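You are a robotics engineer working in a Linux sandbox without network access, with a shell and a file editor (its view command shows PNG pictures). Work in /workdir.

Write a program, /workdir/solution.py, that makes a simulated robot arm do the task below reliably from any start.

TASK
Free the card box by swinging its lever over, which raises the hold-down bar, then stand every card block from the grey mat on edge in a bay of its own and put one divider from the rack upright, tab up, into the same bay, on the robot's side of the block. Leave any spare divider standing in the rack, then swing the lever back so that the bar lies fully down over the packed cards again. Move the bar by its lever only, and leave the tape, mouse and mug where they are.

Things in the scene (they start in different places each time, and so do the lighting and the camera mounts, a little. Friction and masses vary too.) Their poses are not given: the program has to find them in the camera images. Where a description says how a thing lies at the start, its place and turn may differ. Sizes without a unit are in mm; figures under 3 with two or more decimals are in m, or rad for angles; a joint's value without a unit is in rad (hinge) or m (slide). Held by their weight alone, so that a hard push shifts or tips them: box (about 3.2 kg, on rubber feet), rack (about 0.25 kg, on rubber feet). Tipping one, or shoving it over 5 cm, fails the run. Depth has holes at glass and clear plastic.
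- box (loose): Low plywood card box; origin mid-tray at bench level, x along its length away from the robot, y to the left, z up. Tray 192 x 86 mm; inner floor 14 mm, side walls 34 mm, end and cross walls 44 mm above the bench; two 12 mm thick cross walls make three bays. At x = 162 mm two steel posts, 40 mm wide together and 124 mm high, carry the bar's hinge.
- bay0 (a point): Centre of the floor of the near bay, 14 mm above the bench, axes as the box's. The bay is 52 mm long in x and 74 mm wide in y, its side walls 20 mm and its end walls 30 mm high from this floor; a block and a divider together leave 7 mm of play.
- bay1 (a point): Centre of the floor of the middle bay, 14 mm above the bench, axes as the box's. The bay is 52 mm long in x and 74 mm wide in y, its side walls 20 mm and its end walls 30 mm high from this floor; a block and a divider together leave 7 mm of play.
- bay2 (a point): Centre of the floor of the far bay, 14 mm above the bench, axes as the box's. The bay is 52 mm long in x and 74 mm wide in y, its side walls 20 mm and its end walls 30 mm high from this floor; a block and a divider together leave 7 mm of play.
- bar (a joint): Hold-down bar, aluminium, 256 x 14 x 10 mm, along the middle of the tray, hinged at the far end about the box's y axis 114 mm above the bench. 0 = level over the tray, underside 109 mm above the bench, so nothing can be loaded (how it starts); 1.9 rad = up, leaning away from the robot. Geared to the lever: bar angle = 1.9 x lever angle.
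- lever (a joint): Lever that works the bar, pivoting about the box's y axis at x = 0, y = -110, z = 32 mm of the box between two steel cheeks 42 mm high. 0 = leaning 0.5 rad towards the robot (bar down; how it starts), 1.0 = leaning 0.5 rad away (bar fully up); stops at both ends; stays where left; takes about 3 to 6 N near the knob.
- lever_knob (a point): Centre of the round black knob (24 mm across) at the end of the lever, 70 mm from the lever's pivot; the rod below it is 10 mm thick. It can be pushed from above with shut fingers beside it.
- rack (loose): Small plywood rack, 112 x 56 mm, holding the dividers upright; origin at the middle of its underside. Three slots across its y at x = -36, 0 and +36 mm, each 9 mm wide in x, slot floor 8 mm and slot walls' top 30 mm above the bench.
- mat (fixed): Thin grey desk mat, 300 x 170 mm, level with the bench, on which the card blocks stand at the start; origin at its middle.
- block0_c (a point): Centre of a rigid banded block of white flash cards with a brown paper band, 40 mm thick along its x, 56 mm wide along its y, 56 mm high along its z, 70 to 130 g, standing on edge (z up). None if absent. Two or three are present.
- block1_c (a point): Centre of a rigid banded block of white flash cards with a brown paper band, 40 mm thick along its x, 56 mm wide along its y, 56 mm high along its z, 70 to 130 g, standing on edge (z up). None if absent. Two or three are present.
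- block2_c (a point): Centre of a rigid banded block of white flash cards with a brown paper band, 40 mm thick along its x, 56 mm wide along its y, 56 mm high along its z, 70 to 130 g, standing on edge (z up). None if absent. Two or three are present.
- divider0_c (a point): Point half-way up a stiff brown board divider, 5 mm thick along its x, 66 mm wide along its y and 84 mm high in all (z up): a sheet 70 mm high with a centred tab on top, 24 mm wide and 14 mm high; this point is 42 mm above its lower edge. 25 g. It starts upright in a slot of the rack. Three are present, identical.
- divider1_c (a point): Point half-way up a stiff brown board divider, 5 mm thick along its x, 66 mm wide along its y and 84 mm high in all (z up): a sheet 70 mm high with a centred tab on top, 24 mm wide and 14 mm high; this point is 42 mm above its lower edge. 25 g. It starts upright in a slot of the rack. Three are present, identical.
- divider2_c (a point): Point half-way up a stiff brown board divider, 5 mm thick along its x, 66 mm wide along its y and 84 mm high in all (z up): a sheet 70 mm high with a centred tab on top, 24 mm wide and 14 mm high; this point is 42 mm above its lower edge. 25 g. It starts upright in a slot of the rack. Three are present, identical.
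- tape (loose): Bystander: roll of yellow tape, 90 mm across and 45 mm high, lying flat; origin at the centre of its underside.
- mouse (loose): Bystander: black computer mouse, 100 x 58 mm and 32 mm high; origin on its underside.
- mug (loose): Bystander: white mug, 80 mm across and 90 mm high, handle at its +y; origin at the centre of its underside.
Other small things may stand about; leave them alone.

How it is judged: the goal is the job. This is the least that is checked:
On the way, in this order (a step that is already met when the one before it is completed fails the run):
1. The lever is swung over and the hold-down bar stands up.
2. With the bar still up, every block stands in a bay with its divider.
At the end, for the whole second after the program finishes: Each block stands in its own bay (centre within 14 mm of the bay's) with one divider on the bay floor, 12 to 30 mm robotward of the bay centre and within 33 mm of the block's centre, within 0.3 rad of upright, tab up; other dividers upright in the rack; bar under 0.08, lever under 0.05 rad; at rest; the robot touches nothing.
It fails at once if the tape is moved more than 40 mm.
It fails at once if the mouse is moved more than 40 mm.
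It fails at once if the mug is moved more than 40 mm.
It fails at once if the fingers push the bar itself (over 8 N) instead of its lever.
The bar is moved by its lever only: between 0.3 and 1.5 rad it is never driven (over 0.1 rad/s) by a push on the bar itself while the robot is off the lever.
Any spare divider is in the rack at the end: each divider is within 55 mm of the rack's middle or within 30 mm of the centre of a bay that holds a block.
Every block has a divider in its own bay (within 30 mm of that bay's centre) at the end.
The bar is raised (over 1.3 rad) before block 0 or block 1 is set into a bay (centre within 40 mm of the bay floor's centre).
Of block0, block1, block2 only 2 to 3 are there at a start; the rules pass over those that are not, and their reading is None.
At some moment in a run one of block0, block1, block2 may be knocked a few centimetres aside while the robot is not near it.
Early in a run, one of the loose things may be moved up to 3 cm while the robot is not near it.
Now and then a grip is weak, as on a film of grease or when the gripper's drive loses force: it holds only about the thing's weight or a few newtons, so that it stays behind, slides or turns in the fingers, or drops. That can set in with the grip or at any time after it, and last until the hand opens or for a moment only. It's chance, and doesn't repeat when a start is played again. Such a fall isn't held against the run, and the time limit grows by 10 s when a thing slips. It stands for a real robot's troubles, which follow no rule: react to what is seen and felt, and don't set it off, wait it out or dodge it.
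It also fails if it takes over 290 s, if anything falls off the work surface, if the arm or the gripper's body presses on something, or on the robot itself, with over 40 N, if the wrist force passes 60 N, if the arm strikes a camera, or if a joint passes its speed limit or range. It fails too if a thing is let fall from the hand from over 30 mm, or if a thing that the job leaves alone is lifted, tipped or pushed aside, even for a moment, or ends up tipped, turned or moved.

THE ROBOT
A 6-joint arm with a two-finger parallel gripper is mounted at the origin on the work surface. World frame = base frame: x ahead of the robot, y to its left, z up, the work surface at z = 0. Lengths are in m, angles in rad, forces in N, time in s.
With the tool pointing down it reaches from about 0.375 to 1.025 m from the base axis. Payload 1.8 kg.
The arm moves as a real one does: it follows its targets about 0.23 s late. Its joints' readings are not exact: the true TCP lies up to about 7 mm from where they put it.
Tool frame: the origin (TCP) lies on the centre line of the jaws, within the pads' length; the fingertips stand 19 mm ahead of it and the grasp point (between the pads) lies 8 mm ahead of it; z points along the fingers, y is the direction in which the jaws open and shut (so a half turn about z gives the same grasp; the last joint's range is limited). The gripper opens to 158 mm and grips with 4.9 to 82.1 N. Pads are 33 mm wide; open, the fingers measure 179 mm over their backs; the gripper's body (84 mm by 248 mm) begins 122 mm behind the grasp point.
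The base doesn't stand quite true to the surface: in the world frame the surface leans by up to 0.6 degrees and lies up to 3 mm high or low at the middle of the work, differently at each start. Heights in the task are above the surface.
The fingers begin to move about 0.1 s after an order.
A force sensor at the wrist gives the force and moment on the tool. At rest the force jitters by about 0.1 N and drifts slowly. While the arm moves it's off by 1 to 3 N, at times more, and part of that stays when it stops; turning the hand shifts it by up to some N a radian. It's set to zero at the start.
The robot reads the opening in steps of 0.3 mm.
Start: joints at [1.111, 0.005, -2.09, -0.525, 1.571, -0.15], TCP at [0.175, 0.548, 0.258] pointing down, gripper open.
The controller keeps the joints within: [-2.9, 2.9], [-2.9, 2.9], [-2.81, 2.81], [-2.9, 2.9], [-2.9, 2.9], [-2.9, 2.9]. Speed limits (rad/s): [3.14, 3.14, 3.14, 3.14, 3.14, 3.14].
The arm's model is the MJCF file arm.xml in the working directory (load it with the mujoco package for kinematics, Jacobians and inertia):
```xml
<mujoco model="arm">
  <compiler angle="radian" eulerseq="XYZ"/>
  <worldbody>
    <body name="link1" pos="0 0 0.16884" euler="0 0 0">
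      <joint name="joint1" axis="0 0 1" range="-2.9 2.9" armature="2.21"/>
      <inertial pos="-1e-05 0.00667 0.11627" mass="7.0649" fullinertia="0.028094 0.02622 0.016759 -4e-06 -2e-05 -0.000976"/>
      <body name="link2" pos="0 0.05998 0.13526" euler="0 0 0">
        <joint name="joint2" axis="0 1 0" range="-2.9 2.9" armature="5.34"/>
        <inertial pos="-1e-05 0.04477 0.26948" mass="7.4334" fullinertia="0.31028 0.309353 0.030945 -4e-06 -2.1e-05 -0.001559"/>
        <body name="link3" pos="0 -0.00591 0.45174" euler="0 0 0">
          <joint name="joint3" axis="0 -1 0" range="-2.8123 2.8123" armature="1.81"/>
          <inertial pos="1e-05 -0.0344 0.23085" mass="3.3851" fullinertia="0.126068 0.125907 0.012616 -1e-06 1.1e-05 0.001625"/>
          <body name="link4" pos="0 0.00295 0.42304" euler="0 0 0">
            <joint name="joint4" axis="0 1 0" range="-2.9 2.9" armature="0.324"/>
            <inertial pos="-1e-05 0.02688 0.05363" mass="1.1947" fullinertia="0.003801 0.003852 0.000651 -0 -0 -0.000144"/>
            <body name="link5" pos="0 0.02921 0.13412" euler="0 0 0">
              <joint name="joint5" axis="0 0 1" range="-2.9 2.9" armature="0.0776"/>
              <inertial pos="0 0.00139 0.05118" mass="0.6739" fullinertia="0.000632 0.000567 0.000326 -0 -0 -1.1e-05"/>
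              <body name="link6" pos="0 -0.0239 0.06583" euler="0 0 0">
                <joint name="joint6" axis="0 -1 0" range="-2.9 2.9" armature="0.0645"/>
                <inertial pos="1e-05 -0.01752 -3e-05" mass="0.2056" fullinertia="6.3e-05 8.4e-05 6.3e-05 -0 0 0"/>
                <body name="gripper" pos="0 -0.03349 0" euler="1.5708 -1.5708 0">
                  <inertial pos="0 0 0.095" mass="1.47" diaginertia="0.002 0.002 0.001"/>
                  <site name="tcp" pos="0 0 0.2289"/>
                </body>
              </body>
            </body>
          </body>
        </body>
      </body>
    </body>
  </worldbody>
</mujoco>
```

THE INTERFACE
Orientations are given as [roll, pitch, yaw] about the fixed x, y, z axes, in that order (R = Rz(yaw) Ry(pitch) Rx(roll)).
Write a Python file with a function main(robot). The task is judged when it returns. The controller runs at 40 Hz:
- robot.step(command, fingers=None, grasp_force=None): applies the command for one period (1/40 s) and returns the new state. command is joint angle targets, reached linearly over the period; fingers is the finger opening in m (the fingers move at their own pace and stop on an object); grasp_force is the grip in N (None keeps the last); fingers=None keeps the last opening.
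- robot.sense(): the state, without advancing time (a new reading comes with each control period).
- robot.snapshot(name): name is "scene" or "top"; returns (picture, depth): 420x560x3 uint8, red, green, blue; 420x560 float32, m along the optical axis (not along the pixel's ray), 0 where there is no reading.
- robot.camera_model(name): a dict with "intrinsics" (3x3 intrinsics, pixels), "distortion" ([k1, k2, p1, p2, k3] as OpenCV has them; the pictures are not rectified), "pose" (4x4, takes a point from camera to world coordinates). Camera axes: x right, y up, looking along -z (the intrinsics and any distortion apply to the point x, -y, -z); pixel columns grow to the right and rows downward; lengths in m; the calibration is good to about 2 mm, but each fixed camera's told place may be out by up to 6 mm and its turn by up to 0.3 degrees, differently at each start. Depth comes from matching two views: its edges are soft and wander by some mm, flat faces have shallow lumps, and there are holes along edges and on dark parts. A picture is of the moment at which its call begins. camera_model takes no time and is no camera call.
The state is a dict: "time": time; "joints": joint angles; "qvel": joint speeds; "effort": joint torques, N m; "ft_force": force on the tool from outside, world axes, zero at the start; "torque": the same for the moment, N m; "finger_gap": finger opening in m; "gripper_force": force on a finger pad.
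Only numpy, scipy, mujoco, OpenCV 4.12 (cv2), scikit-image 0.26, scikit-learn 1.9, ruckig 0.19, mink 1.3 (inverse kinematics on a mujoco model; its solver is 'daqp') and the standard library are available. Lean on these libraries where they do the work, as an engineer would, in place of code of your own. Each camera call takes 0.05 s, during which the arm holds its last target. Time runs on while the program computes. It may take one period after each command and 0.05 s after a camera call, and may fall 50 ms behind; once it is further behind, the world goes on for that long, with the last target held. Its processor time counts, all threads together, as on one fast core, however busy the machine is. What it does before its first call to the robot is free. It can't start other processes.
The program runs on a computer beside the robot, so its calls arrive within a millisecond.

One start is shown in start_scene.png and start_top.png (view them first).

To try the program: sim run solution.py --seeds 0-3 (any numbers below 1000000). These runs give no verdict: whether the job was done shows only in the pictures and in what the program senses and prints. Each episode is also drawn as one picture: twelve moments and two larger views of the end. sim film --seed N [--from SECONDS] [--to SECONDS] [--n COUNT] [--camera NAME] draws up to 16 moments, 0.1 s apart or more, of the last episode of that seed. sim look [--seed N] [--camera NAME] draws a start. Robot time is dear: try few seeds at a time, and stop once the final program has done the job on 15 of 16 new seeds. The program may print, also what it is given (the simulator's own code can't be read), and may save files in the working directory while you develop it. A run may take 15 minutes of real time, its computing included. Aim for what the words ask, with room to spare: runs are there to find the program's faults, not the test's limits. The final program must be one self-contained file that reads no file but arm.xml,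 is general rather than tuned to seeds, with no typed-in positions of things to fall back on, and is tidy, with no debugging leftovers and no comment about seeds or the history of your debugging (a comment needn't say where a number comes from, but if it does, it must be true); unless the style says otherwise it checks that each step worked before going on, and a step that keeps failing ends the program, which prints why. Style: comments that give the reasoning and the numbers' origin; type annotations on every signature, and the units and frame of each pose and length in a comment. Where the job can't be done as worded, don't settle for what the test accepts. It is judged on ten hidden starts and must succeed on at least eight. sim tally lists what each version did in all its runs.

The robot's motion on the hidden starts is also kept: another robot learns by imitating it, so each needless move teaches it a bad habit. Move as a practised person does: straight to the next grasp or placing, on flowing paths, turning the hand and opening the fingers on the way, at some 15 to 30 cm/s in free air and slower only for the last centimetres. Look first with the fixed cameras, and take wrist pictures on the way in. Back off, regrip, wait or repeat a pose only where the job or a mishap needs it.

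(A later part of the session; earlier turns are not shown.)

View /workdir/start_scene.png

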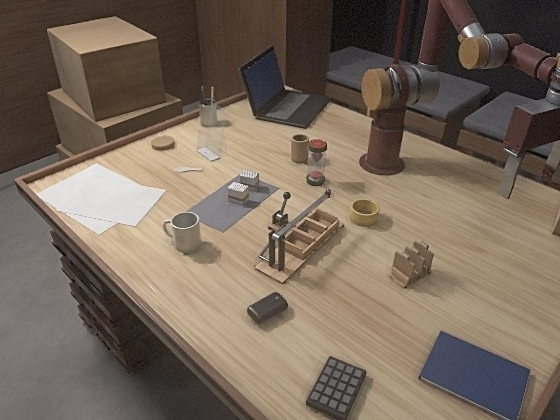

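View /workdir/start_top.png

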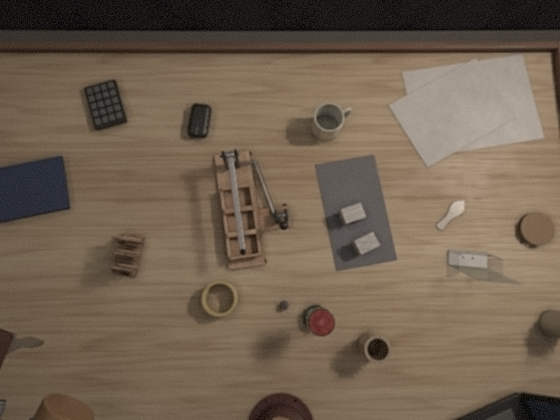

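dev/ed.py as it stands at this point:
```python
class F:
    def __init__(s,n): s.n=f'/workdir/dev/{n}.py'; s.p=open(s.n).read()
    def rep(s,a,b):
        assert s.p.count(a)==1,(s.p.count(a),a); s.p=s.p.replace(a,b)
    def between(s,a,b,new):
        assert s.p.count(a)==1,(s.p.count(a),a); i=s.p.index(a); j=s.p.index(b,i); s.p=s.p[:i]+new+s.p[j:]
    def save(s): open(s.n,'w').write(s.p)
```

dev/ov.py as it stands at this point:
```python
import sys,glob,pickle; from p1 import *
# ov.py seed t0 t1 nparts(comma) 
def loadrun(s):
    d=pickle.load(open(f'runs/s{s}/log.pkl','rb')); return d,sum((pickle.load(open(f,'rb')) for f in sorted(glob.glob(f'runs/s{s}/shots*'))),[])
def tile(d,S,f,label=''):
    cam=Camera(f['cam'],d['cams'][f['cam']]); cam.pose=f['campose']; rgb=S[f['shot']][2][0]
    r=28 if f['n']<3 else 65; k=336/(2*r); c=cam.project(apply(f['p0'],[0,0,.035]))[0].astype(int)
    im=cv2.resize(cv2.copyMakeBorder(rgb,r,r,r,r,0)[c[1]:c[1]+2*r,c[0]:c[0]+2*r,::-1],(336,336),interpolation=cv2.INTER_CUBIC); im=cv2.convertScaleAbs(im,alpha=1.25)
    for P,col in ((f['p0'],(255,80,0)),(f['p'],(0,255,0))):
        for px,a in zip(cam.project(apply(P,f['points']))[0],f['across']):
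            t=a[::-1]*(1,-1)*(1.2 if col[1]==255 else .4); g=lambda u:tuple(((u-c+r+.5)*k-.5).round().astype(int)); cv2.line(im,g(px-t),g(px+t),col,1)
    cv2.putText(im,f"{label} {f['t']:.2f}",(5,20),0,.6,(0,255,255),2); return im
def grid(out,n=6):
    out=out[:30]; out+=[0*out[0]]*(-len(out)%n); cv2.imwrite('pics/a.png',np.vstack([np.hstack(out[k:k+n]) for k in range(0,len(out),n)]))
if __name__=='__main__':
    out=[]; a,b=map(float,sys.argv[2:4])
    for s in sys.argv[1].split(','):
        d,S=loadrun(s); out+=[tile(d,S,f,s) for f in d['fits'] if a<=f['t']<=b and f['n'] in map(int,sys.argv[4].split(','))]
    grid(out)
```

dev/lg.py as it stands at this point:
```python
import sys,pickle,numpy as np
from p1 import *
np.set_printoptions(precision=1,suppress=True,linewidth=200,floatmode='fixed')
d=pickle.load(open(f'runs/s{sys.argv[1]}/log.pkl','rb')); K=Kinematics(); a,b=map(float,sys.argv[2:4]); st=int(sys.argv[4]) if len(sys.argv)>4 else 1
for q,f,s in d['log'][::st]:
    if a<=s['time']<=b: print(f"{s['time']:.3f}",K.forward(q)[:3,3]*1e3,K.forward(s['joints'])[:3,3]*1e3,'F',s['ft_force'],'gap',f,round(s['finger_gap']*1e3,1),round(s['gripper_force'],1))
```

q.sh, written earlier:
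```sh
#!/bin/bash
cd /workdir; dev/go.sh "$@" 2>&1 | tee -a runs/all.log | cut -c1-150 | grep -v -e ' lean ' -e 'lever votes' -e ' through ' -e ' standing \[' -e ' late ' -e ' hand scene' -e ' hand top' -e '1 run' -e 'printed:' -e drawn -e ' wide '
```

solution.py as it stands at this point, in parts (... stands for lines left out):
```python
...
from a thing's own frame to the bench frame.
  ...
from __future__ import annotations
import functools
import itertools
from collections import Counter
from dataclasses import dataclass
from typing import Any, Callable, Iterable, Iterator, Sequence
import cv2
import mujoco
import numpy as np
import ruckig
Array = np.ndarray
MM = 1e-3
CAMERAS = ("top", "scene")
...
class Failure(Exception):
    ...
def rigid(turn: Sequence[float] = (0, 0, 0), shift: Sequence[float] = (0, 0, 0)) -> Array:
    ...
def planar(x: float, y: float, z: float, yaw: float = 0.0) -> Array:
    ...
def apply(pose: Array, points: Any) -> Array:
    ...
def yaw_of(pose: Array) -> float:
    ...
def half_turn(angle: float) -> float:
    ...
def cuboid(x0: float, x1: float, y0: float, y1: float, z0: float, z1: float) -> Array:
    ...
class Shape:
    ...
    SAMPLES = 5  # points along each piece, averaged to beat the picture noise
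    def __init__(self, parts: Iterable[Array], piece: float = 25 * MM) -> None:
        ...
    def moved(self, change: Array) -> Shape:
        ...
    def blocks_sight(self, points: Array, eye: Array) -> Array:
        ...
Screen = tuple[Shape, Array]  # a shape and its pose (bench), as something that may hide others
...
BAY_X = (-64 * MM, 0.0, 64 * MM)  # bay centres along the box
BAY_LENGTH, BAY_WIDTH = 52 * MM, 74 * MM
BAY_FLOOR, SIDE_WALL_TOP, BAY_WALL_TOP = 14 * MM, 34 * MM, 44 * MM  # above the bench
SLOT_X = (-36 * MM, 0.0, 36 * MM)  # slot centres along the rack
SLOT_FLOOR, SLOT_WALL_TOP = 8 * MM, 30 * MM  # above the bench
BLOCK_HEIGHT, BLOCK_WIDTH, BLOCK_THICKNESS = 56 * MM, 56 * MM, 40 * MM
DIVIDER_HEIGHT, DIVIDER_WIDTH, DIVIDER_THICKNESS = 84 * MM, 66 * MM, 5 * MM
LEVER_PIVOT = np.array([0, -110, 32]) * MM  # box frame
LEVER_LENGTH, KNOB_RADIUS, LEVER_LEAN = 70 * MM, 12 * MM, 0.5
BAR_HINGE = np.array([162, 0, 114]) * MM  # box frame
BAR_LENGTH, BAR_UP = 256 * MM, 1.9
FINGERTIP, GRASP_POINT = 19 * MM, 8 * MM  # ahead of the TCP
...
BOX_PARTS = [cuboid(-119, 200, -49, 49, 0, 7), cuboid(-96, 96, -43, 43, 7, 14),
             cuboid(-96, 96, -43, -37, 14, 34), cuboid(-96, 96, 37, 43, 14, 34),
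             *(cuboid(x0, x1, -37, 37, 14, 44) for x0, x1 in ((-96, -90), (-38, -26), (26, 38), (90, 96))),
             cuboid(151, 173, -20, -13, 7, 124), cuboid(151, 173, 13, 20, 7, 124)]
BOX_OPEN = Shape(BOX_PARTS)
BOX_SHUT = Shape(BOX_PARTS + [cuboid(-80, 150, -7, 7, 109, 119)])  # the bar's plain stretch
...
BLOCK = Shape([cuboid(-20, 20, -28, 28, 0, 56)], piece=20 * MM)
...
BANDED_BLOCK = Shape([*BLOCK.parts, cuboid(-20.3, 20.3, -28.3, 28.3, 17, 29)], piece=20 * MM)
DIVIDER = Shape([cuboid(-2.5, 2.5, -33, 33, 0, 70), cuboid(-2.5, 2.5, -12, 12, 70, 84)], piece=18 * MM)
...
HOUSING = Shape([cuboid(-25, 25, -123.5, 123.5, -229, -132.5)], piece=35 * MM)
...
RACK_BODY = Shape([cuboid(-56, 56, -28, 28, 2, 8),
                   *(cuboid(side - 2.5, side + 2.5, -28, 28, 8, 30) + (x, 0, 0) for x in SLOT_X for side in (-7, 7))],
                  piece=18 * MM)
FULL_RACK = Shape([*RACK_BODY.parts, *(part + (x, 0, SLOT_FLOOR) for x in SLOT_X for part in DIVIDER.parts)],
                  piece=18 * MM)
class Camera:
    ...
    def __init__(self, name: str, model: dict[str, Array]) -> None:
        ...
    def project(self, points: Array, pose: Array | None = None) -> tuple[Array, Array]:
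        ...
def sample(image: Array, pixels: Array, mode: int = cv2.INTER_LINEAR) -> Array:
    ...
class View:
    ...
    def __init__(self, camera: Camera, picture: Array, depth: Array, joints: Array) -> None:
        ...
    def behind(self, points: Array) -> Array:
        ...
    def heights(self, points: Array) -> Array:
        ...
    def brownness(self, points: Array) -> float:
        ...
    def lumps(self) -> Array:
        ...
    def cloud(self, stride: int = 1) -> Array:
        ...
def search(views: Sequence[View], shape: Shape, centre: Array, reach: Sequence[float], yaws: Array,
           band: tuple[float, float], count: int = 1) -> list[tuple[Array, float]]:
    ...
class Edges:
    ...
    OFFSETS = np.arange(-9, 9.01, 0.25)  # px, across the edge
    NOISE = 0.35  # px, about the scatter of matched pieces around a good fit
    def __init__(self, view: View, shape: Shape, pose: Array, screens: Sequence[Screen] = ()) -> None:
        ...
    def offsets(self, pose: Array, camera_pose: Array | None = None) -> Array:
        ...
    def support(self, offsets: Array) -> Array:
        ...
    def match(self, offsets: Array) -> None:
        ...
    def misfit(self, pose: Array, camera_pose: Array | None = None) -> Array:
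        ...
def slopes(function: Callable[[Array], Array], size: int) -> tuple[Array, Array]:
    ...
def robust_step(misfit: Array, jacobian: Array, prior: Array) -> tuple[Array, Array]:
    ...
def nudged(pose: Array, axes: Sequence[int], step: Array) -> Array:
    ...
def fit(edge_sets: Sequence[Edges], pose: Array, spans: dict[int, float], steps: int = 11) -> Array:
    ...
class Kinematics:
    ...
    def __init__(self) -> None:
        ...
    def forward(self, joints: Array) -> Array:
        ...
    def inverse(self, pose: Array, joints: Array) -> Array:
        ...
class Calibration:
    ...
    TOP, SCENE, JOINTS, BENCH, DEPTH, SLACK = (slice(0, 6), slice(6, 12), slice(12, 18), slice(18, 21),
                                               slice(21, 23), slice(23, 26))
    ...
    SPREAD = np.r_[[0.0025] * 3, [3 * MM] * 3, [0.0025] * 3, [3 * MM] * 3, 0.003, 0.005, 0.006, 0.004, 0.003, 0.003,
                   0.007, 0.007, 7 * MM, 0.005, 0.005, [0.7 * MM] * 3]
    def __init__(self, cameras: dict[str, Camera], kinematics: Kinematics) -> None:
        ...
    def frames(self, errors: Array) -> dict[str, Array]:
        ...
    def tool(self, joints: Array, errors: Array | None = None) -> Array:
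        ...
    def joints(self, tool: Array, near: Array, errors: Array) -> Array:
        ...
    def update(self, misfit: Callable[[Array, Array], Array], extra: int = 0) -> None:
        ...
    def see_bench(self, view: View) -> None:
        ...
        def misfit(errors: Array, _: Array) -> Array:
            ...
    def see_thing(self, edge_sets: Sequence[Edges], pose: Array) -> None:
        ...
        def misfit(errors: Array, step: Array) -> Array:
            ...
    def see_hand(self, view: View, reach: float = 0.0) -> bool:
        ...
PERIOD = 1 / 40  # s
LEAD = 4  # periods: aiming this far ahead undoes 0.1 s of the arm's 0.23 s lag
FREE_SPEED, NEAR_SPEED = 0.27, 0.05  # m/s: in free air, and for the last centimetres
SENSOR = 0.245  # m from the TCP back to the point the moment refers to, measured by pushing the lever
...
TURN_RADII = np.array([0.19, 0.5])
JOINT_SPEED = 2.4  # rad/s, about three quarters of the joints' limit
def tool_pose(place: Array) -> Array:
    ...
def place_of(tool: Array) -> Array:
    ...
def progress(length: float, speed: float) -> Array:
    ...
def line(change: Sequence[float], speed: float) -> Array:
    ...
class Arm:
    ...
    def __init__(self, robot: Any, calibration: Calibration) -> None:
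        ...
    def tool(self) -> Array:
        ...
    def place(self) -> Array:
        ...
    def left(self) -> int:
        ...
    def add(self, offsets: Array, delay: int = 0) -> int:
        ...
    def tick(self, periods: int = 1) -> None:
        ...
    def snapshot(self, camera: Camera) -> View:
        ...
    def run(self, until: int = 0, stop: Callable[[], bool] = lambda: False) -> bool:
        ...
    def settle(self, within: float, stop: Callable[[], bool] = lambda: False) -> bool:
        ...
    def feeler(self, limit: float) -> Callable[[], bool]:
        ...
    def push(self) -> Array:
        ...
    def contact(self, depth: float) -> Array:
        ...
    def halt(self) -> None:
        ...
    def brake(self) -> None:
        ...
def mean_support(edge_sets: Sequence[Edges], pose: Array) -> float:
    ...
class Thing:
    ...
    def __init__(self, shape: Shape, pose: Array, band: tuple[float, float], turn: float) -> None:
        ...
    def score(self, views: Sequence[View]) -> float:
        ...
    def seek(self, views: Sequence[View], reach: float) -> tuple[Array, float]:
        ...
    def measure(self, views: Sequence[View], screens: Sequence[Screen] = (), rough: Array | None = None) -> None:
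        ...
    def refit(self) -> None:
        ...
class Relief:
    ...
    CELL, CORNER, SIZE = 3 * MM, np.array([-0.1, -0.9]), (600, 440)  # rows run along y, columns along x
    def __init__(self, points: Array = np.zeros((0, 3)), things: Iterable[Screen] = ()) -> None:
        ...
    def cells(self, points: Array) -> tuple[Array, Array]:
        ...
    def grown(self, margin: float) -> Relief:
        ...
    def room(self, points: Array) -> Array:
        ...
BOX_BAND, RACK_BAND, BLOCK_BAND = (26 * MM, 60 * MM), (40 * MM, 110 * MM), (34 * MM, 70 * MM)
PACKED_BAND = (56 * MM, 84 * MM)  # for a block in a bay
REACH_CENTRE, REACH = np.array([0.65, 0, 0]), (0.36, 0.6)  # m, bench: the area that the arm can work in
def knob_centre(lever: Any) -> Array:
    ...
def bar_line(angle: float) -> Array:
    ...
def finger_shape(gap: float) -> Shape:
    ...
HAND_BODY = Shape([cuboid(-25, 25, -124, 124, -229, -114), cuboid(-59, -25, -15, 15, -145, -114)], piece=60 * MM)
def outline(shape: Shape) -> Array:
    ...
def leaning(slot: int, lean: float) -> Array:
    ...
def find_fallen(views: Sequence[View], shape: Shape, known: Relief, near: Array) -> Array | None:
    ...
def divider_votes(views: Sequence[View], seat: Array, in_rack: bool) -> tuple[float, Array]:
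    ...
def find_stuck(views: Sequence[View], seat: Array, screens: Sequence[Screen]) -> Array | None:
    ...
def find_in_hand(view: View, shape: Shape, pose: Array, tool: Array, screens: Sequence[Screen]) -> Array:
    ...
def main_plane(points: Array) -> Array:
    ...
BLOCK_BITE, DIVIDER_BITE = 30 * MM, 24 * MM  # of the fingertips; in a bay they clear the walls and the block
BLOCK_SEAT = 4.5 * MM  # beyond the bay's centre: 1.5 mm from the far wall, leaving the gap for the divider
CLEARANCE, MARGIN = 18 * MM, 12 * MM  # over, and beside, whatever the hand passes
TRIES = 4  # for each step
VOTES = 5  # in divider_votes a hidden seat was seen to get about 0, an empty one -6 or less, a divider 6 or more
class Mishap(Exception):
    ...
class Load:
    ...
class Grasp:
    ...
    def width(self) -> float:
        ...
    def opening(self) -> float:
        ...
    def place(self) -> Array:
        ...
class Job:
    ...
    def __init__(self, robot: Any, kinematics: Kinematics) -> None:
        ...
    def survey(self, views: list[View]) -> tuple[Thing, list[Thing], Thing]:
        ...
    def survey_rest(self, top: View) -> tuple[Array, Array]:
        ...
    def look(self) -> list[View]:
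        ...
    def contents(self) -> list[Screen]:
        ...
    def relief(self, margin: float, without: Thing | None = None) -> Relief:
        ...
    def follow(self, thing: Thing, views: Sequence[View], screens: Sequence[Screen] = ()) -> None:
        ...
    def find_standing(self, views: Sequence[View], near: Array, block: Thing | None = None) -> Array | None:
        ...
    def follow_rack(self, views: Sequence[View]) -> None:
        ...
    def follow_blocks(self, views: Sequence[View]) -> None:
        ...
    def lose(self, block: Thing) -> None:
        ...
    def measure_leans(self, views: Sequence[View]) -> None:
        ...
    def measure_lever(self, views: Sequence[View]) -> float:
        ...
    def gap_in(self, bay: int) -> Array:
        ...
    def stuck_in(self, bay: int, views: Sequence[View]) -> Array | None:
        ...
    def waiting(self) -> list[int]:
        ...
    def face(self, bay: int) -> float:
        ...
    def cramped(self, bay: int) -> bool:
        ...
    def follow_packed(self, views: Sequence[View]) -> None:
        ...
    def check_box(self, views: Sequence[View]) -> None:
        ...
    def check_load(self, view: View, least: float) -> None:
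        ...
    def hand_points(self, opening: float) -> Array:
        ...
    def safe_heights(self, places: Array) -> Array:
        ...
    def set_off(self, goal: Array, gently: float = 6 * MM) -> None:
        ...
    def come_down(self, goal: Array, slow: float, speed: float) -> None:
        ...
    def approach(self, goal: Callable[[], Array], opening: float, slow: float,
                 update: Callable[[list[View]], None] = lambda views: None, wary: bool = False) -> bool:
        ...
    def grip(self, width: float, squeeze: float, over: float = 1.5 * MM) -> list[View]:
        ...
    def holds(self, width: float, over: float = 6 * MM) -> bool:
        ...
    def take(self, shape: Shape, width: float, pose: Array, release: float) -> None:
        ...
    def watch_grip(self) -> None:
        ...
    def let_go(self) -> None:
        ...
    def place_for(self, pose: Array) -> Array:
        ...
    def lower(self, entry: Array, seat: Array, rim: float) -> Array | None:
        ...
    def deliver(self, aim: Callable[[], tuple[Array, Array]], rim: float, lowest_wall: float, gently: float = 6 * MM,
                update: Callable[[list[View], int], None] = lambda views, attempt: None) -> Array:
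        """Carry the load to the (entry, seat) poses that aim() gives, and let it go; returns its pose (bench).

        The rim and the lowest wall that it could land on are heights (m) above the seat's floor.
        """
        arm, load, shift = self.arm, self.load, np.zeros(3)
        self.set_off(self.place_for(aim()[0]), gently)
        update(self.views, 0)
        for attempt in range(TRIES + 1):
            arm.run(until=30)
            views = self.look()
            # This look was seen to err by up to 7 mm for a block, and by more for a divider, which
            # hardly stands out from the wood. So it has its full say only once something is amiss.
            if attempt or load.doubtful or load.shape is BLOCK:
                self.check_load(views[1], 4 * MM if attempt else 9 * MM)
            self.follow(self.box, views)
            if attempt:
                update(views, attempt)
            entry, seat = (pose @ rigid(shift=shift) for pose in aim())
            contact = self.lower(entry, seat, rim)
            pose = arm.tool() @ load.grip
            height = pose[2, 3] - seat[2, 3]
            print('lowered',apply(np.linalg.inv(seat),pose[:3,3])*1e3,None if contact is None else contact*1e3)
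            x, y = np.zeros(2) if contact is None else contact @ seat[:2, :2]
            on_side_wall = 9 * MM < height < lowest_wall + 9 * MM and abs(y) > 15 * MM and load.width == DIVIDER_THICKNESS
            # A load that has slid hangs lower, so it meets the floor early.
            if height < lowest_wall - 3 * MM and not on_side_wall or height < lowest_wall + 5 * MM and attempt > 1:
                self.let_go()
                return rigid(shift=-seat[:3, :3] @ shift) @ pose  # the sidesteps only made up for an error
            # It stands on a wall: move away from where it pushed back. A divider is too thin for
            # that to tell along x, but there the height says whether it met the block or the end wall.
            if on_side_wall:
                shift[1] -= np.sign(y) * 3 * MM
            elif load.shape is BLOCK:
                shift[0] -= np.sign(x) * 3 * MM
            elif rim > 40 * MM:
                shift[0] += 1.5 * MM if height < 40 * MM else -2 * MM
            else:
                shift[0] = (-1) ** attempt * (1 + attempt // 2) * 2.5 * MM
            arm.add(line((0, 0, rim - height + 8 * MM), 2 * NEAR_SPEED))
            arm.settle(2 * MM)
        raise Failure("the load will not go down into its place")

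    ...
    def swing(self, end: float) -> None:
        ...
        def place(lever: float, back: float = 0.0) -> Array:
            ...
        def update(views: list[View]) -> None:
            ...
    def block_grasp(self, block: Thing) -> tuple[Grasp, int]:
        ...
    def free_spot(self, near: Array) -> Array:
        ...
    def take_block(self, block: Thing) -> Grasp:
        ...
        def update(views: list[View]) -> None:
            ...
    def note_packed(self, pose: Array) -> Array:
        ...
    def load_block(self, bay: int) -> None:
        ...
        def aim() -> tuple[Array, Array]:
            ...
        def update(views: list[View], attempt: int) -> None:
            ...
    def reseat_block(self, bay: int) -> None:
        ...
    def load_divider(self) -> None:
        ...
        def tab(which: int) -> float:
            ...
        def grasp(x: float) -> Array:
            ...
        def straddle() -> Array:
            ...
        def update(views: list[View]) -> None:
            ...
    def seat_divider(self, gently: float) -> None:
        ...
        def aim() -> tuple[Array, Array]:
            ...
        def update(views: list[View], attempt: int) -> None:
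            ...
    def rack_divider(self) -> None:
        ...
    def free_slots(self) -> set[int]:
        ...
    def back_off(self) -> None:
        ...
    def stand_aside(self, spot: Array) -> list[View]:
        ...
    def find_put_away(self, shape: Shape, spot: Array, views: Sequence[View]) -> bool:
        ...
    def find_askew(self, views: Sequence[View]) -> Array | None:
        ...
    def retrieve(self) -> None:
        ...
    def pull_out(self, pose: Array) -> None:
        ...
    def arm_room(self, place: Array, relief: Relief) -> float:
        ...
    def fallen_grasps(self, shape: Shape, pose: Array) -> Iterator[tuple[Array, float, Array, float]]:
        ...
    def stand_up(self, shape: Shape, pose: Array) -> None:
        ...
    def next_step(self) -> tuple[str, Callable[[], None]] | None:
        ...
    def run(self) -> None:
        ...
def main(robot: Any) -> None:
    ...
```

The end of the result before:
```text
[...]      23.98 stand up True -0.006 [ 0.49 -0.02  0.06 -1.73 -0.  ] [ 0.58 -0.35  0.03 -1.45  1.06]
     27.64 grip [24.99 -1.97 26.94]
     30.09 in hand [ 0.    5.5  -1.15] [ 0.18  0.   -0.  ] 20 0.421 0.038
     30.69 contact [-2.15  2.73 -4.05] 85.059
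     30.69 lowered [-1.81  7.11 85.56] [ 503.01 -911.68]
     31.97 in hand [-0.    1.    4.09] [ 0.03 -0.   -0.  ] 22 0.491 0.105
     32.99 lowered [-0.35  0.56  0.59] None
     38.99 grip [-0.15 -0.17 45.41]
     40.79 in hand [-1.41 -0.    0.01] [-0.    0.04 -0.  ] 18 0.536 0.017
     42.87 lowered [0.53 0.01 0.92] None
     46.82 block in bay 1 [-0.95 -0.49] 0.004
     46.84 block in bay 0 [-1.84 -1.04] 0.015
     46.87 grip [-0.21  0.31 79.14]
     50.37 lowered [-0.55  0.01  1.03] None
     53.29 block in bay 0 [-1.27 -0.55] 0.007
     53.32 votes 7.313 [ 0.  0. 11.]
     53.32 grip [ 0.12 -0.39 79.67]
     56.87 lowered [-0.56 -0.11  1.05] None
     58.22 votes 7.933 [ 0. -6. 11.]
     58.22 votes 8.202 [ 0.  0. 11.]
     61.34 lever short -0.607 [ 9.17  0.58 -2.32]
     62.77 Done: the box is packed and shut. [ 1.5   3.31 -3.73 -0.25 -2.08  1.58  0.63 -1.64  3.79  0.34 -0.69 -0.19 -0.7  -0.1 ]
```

```bash
cd /workdir/dev; python - <<'E'
from ed import F
f=F('p3')
f.rep("""            if on_side_wall:
""","""            if height > rim + 20 * MM:
                pass  # that high up there is no wall: the wrist reading has drifted, or the load has slid
            elif on_side_wall:
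""")
f.rep("line((0, 0, rim - height + 8 * MM), 2 * NEAR_SPEED)","line((0, 0, max(rim - height, 0) + 8 * MM), 2 * NEAR_SPEED)")
f.save()
E
cat > x_askew.py <<'E'

_lower=Job.lower; _done=[]
def _l(s,entry,seat,rim):
    if s.load.shape is DIVIDER and not _done:
        _done.append(1); d=planar(0,.012,0); _lower(s,entry@d,seat@d,rim); print('INJECT askew')
        s.arm.opening=.028
        for _ in range(20): s.arm.tick()
    return _lower(s,entry,seat,rim)
Job.lower=_l
E
cd ..; EXTRA=dev/x_askew.py dev/q.sh 35 | grep -v -e 'votes -'; grep -A200 'seed 35:' runs/all.log | grep wide
```

```text
seed 35: ran (89.07 s, 1.37 s of it while the program computed)
  peaks (forces smoothed over 0.04 s; joint_speed as a share of its limit): {'wrist_N': 18.51, 'joint_speed': 0.4}
      0.00 box 0.36 blocks [0.85 0.85 0.4 ]
      0.00 rack [(0.74, 0.3), (0.47, 0.22), (0.44, 0.28), (0.4, 0.08)]
      2.16 shifted 11 [19.67 -6.03] 0.002 0.597 0.337
      6.58 lever short -3.061 [-8.25 -0.12  6.88]
     10.46 grip [ 0.08 -0.48 45.79]
     11.58 in hand [-1.07 -0.    0.57] [ 0.    0.03 -0.  ] 23 0.56 0.006
     13.58 lowered [ 0.54 -0.08  0.9 ] None
     16.96 grip [-0.17 -0.33 45.5 ]
     18.18 in hand [-0.46  0.    0.29] [-0.    0.01 -0.  ] 17 0.55 0.0
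     19.98 lowered [-0.68  0.18  0.66] None
     23.31 block in bay 1 [-0.09  0.46] -0.008
     23.33 block in bay 0 [-1.07  0.26] 0.01
     23.36 grip [-0.26 -0.2  79.78]
     26.38 contact [-3.   -0.16  7.42] 18.361
     26.38 INJECT askew
     26.53 While putting in divider 1: the load has slipped from the fingers.
     27.46 votes 10.894 [ 0. -6. 19.]
     27.48 stuck? [0.5  0.5  0.36 0.4  0.46 0.48 0.32 0.28 0.26]
     30.16 block in bay 0 [-0.78  0.93] -0.0
     30.18 votes 2.522 [ 0. 12.  3.]
     30.21 stuck? [0.41 0.31 0.38 0.4  0.39 0.35 0.33 0.32 0.3 ]
     30.23 grip [-0.16 -0.1  79.18]
     32.58 contact [-5.08  0.79 15.6 ] 54.479
     32.58 lowered [ 2.66  2.57 54.98] [10.23  9.44]
     33.21 in hand [-0.    1.06  2.16] [ 0.01  0.   -0.  ] 18 0.715 0.018
     33.26 block in bay 0 [-9.48 -6.92] 0.018
     35.94 lowered [-0.58 -0.21  0.93] None
     36.17 While putting in divider 2: a block has been knocked into the divider's gap.
     40.09 While making room for the divider in bay 0: the fingers shut to 58 mm, not 56 mm.
     41.42 in bay? 0 0.344 [[339.5  348.24 338.66 350.7 ]]
     41.42 in bay? 2 -0.065 [[-54.24 -54.84 -49.48 -34.39]]
     43.44 in bay? 0 0.497 [[-2.93  1.02 -3.59  0.42]]
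     43.44 in bay? 2 -0.018 [[-56.61 -58.27 -54.84 -37.57]]
     43.44 patch 352 [516.22  28.18  68.1 ] [ 0.07 -0.1   0.99] 0.607
     43.44 stand up True 0.026 [0.51 0.03 0.05 0.22 0.  ] [ 0.53 -0.22  0.04 -0.   -0.04]
     46.71 grip [-1.53 -3.25 42.18]
     48.06 in hand [-0.42 -0.    3.08] [0.   0.01 0.  ] 23 0.553 0.066
     49.31 lowered [ 0.32 -0.08  1.03] None
     50.33 in bay? 0 0.012 [[-54.45 -58.26 -55.46 -59.04]]
     50.33 in bay? 2 -0.019 [[-55.35 -57.43 -54.85 -40.64]]
     55.39 grip [-0.02  0.04 45.6 ]
     56.58 in hand [-2.05 -0.    0.63] [-0.    0.05 -0.  ] 23 0.568 0.008
     58.65 lowered [ 0.53 -0.23  0.89] None
     61.95 block in bay 0 [-0.47  0.4 ] 0.02
     61.98 votes 4.873 [ 0. 12.  3.]
     62.00 stuck? [0.36 0.25 0.35 0.38 0.39 0.33 0.28 0.26 0.3 ]
     62.02 grip [-0.14 -0.32 79.78]
     64.40 contact [-8.39  1.47 15.44] 54.622
     64.40 lowered [ 2.59  2.96 55.13] [ 74.96 -10.99]
     65.03 in hand [0.   1.14 1.61] [0.02 0.   0.  ] 18 0.712 0.019
     65.13 block in bay 0 [-9.18 -6.64] 0.04
     67.76 lowered [-0.59 -0.08  0.94] None
     67.98 While putting in divider 2: a block has been knocked into the divider's gap.
     71.91 grip [-0.44 -0.53 45.68]
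     72.96 reseated [ 4.34 -0.26]
     76.26 block in bay 0 [ 0.76 -0.03] 0.011
     76.28 votes 2.264 [ 0. 36. 11.]
     76.31 stuck? [0.35 0.29 0.39 0.41 0.4  0.33 0.26 0.31 0.32]
     76.33 While putting in divider 2: no divider is to be seen standing in bay 1.
     77.68 votes 4.399 [ 0. 36. 11.]
     80.46 votes 10.5 [0. 6. 3.]
     80.48 stuck? [0.46 0.5  0.43 0.44 0.45 0.47 0.38 0.37 0.36]
     80.51 votes 10.5 [0. 6. 3.]
     80.53 stuck? [0.46 0.5  0.43 0.44 0.45 0.47 0.38 0.37 0.36]
     82.83 While picking up what was dropped: the fingers met something on the way down to the divider.
     83.76 votes 14.42 [ 0. -6. 19.]
     83.78 stuck? [0.5  0.51 0.39 0.45 0.51 0.53 0.38 0.25 0.28]
     86.11 block in bay 0 [1.05 0.16] 0.004
     86.13 votes 2.784 [ 0. 18.  3.]
     86.16 stuck? [0.32 0.33 0.36 0.37 0.39 0.37 0.27 0.32 0.33]
     86.18 While putting in divider 2: no divider is to be seen standing in bay 1.
     87.53 Stopped: putting in divider 2 failed 4 times.
```

```bash
cd /workdir; cat > dev/bay.py <<'E'
import sys; from ov import *
out=[]
for a in sys.argv[1:]:
    s,bay,t0,t1=a.split(','); d,S=loadrun(s); f=[f for f in d['fits'] if f['n'] in(10,11)][-1]; row=[]
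    for n,st,(rgb,dep) in S:
        if float(t0)<st['time']<float(t1) and n=='scene':
            cam=Camera(n,d['cams'][n]); cam.pose=[g for g in d['fits'] if g['cam']==n][-1]['campose']
            P=f['p']@planar(BAY_X[int(bay)]+.004,0,.014); c=cam.project(apply(P,[0,0,.05]))[0].astype(int); r=26; k=330/(2*r)
            im=cv2.resize(rgb[c[1]-r:c[1]+r,c[0]-r:c[0]+r,::-1],(330,330),interpolation=cv2.INTER_CUBIC)
            for p in cam.project(apply(P,[(x,y,.056) for x in(-.02,.02) for y in(-.028,.028)]))[0]: cv2.circle(im,tuple(((p-c+r+.5)*k).astype(int)),3,(0,0,255),-1)
            cv2.putText(im,f"{s} {st['time']:.2f}",(5,20),0,.6,(0,255,255),2); row.append(im)
    out+=(row+[0*row[0]]*6)[:6]
grid(out)
E
python dev/bay.py 29,0,29,37 24,0,26.5,34 35,0,29,37 35,0,61,68 32,1,23,31; python dev/lg.py 29 31.0 32.4 2; python dev/lg.py 35 32.1 33.3 2
```

View /workdir/pics/a.png

```text
31.033 [481.6   5.2  97.9] [481.7   5.5 106.5] F [-0.6 -0.5 -1.7] gap 0.0 4.9 15.0
31.083 [481.6   5.1  96.4] [481.7   5.5 104.5] F [-0.8 -0.7 -1.1] gap 0.0 4.9 15.0
31.133 [481.6   5.2  97.0] [481.7   5.4 102.5] F [ 0.3  0.5 -1.6] gap 0.0 4.9 15.0
31.183 [481.6   5.2  97.8] [481.6   5.4 100.5] F [-0.2 -0.7 -1.7] gap 0.0 4.9 15.0
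31.233 [481.6   5.2  97.9] [481.2   5.5  98.9] F [-0.4 -0.2 -2.1] gap 0.0 4.9 15.0
31.283 [481.6   5.2  97.9] [481.1   5.5  98.2] F [-0.9 -0.3 -1.6] gap 0.0 4.9 15.0
31.383 [481.6   5.2  97.9] [481.7   5.4  98.2] F [-0.3 -0.4 -1.1] gap 0.028 4.9 15.0
31.483 [481.7   5.1  97.8] [481.9   5.4  98.3] F [-0.2 -0.1 -1.2] gap 0.028 21.4 0.0
31.533 [481.8   5.0  98.3] [481.9   5.4  98.3] F [-0.3 -0.3 -1.2] gap 0.028 25.7 0.0
31.583 [481.8   5.0 100.8] [481.9   5.4  98.2] F [-0.1 -0.1 -1.3] gap 0.028 27.3 0.0
31.633 [481.8   5.0 103.6] [481.9   5.4  98.2] F [-0.4 -0.4 -0.8] gap 0.028 27.6 0.0
31.683 [481.8   5.0 105.2] [481.9   5.4  98.2] F [-0.5 -0.1 -1.2] gap 0.028 27.9 0.0
31.733 [481.8   5.0 106.2] [481.7   5.4  98.5] F [ 0.0 -0.3 -1.6] gap 0.028 27.9 0.0
31.783 [481.8   5.1 109.4] [480.9   5.5  99.3] F [-0.6 -0.1 -0.6] gap 0.028 27.9 0.0
31.833 [481.8   5.1 116.9] [480.0   5.9 100.3] F [0.6 0.6 0.2] gap 0.028 27.9 0.0
31.883 [481.7   5.3 126.7] [478.7   5.7 101.5] F [-0.4 -1.0 -1.3] gap 0.028 27.9 0.0
31.933 [481.7   5.4 137.0] [477.7   6.0 104.1] F [-0.7 -0.5 -3.2] gap 0.028 27.9 0.0
31.983 [481.5   5.0 146.7] [477.9   5.9 109.4] F [-0.3 -0.2 -2.8] gap 0.028 27.9 0.0
32.033 [481.3   2.4 155.1] [478.7   5.8 116.6] F [-0.7 -0.0 -2.7] gap 0.028 27.9 0.0
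32.083 [480.8  -3.3 161.3] [479.3   5.8 124.7] F [ 0.9 -0.0 -0.2] gap 0.028 27.9 0.0
32.133 [480.1 -12.2 164.4] [479.8   5.7 133.2] F [ 1.7 -0.3 -0.3] gap 0.028 27.9 0.0
32.183 [479.3 -23.7 164.4] [480.2   5.0 141.5] F [-0.2  1.7 -0.5] gap 0.028 27.9 0.0
32.233 [478.3 -37.6 163.3] [480.4   1.3 148.8] F [0.4 0.7 1.6] gap 0.026000000000000002 27.9 0.0
32.283 [477.2 -52.4 162.4] [480.5  -4.5 154.2] F [-0.9  0.7  0.7] gap 0.026000000000000002 27.9 0.0
32.333 [476.1 -67.0 162.3] [479.9 -12.6 157.5] F [-0.7  1.3  0.7] gap 0.026000000000000002 26.6 0.0
32.383 [475.0 -80.7 162.4] [478.9 -22.9 158.9] F [-1.0  2.4  0.5] gap 0.026000000000000002 26.3 0.0
32.108 [490.3  20.1 175.8] [513.4  51.1 210.7] F [-0.8 -0.7 -0.2] gap 0.0 4.9 15.0
32.158 [490.2  19.9 165.2] [507.3  43.0 205.4] F [-0.1 -1.5  0.3] gap 0.0 4.9 15.0
32.208 [491.0  20.8 155.9] [502.8  36.6 198.8] F [ 0.0 -0.8  0.3] gap 0.0 4.9 15.0
32.258 [491.7  21.8 148.6] [499.5  31.7 191.8] F [-1.1 -3.3 -0.7] gap 0.0 4.9 15.0
32.308 [492.0  22.1 144.2] [498.2  29.4 184.1] F [-1.1 -1.8 -0.1] gap 0.0 4.9 15.0
32.358 [492.0  22.1 143.0] [496.9  27.2 175.4] F [-0.1 -1.6 -1.2] gap 0.0 4.9 15.0
32.408 [492.5  22.2 142.5] [495.5  26.6 167.1] F [ 0.2 -0.1 -1.9] gap 0.0 4.9 15.0
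32.458 [494.3  22.6 140.7] [494.5  26.2 160.6] F [-1.6 -0.0 -0.9] gap 0.0 4.9 15.0
32.508 [495.4  22.8 139.0] [494.4  25.9 156.3] F [-1.0 -0.2 -2.0] gap 0.0 4.9 15.0
32.558 [496.3  22.9 137.0] [495.6  25.8 153.5] F [-0.1 -0.7 -1.3] gap 0.0 4.9 15.0
32.608 [496.7  25.7 152.9] [498.6  25.8 152.6] F [-4.1  1.2 12.3] gap 0.0 5.5 15.0
32.658 [496.7  25.7 155.7] [501.8  25.6 152.1] F [-4.0  2.2 20.6] gap 0.0 6.2 15.0
32.708 [496.7  25.7 159.5] [502.0  25.2 152.0] F [-3.6  0.2 16.7] gap 0.0 6.2 15.1
32.758 [496.7  25.7 162.3] [500.6  25.4 152.2] F [-3.4  1.5 11.4] gap 0.0 5.5 14.7
32.808 [496.7  25.7 163.4] [498.3  24.5 152.6] F [ 0.7 -2.2  0.4] gap 0.0 4.9 15.0
32.858 [496.7  25.7 162.4] [496.1  25.6 153.6] F [-0.7  0.6 -3.0] gap 0.0 4.9 15.0
32.908 [496.7  25.7 161.6] [495.8  25.8 156.2] F [-1.0  0.4 -1.5] gap 0.0 4.9 15.0
32.958 [496.7  25.7 161.6] [497.0  24.9 159.1] F [ 0.5 -2.1  0.0] gap 0.0 4.9 15.0
33.008 [496.7  25.7 161.6] [497.6  25.4 160.8] F [ 0.6 -0.2 -0.8] gap 0.0 4.9 15.0
33.108 [496.7  25.7 161.6] [496.5  25.1 160.7] F [-0.1 -0.8 -1.8] gap 0.0 4.9 15.0
33.208 [496.7  25.7 161.6] [496.3  25.3 160.8] F [ 0.3 -0.5 -1.6] gap 0.0 4.9 15.0
33.258 [496.7  25.7 161.6] [496.5  25.3 161.0] F [-0.1 -0.7 -1.7] gap 0.0 4.9 15.0
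```

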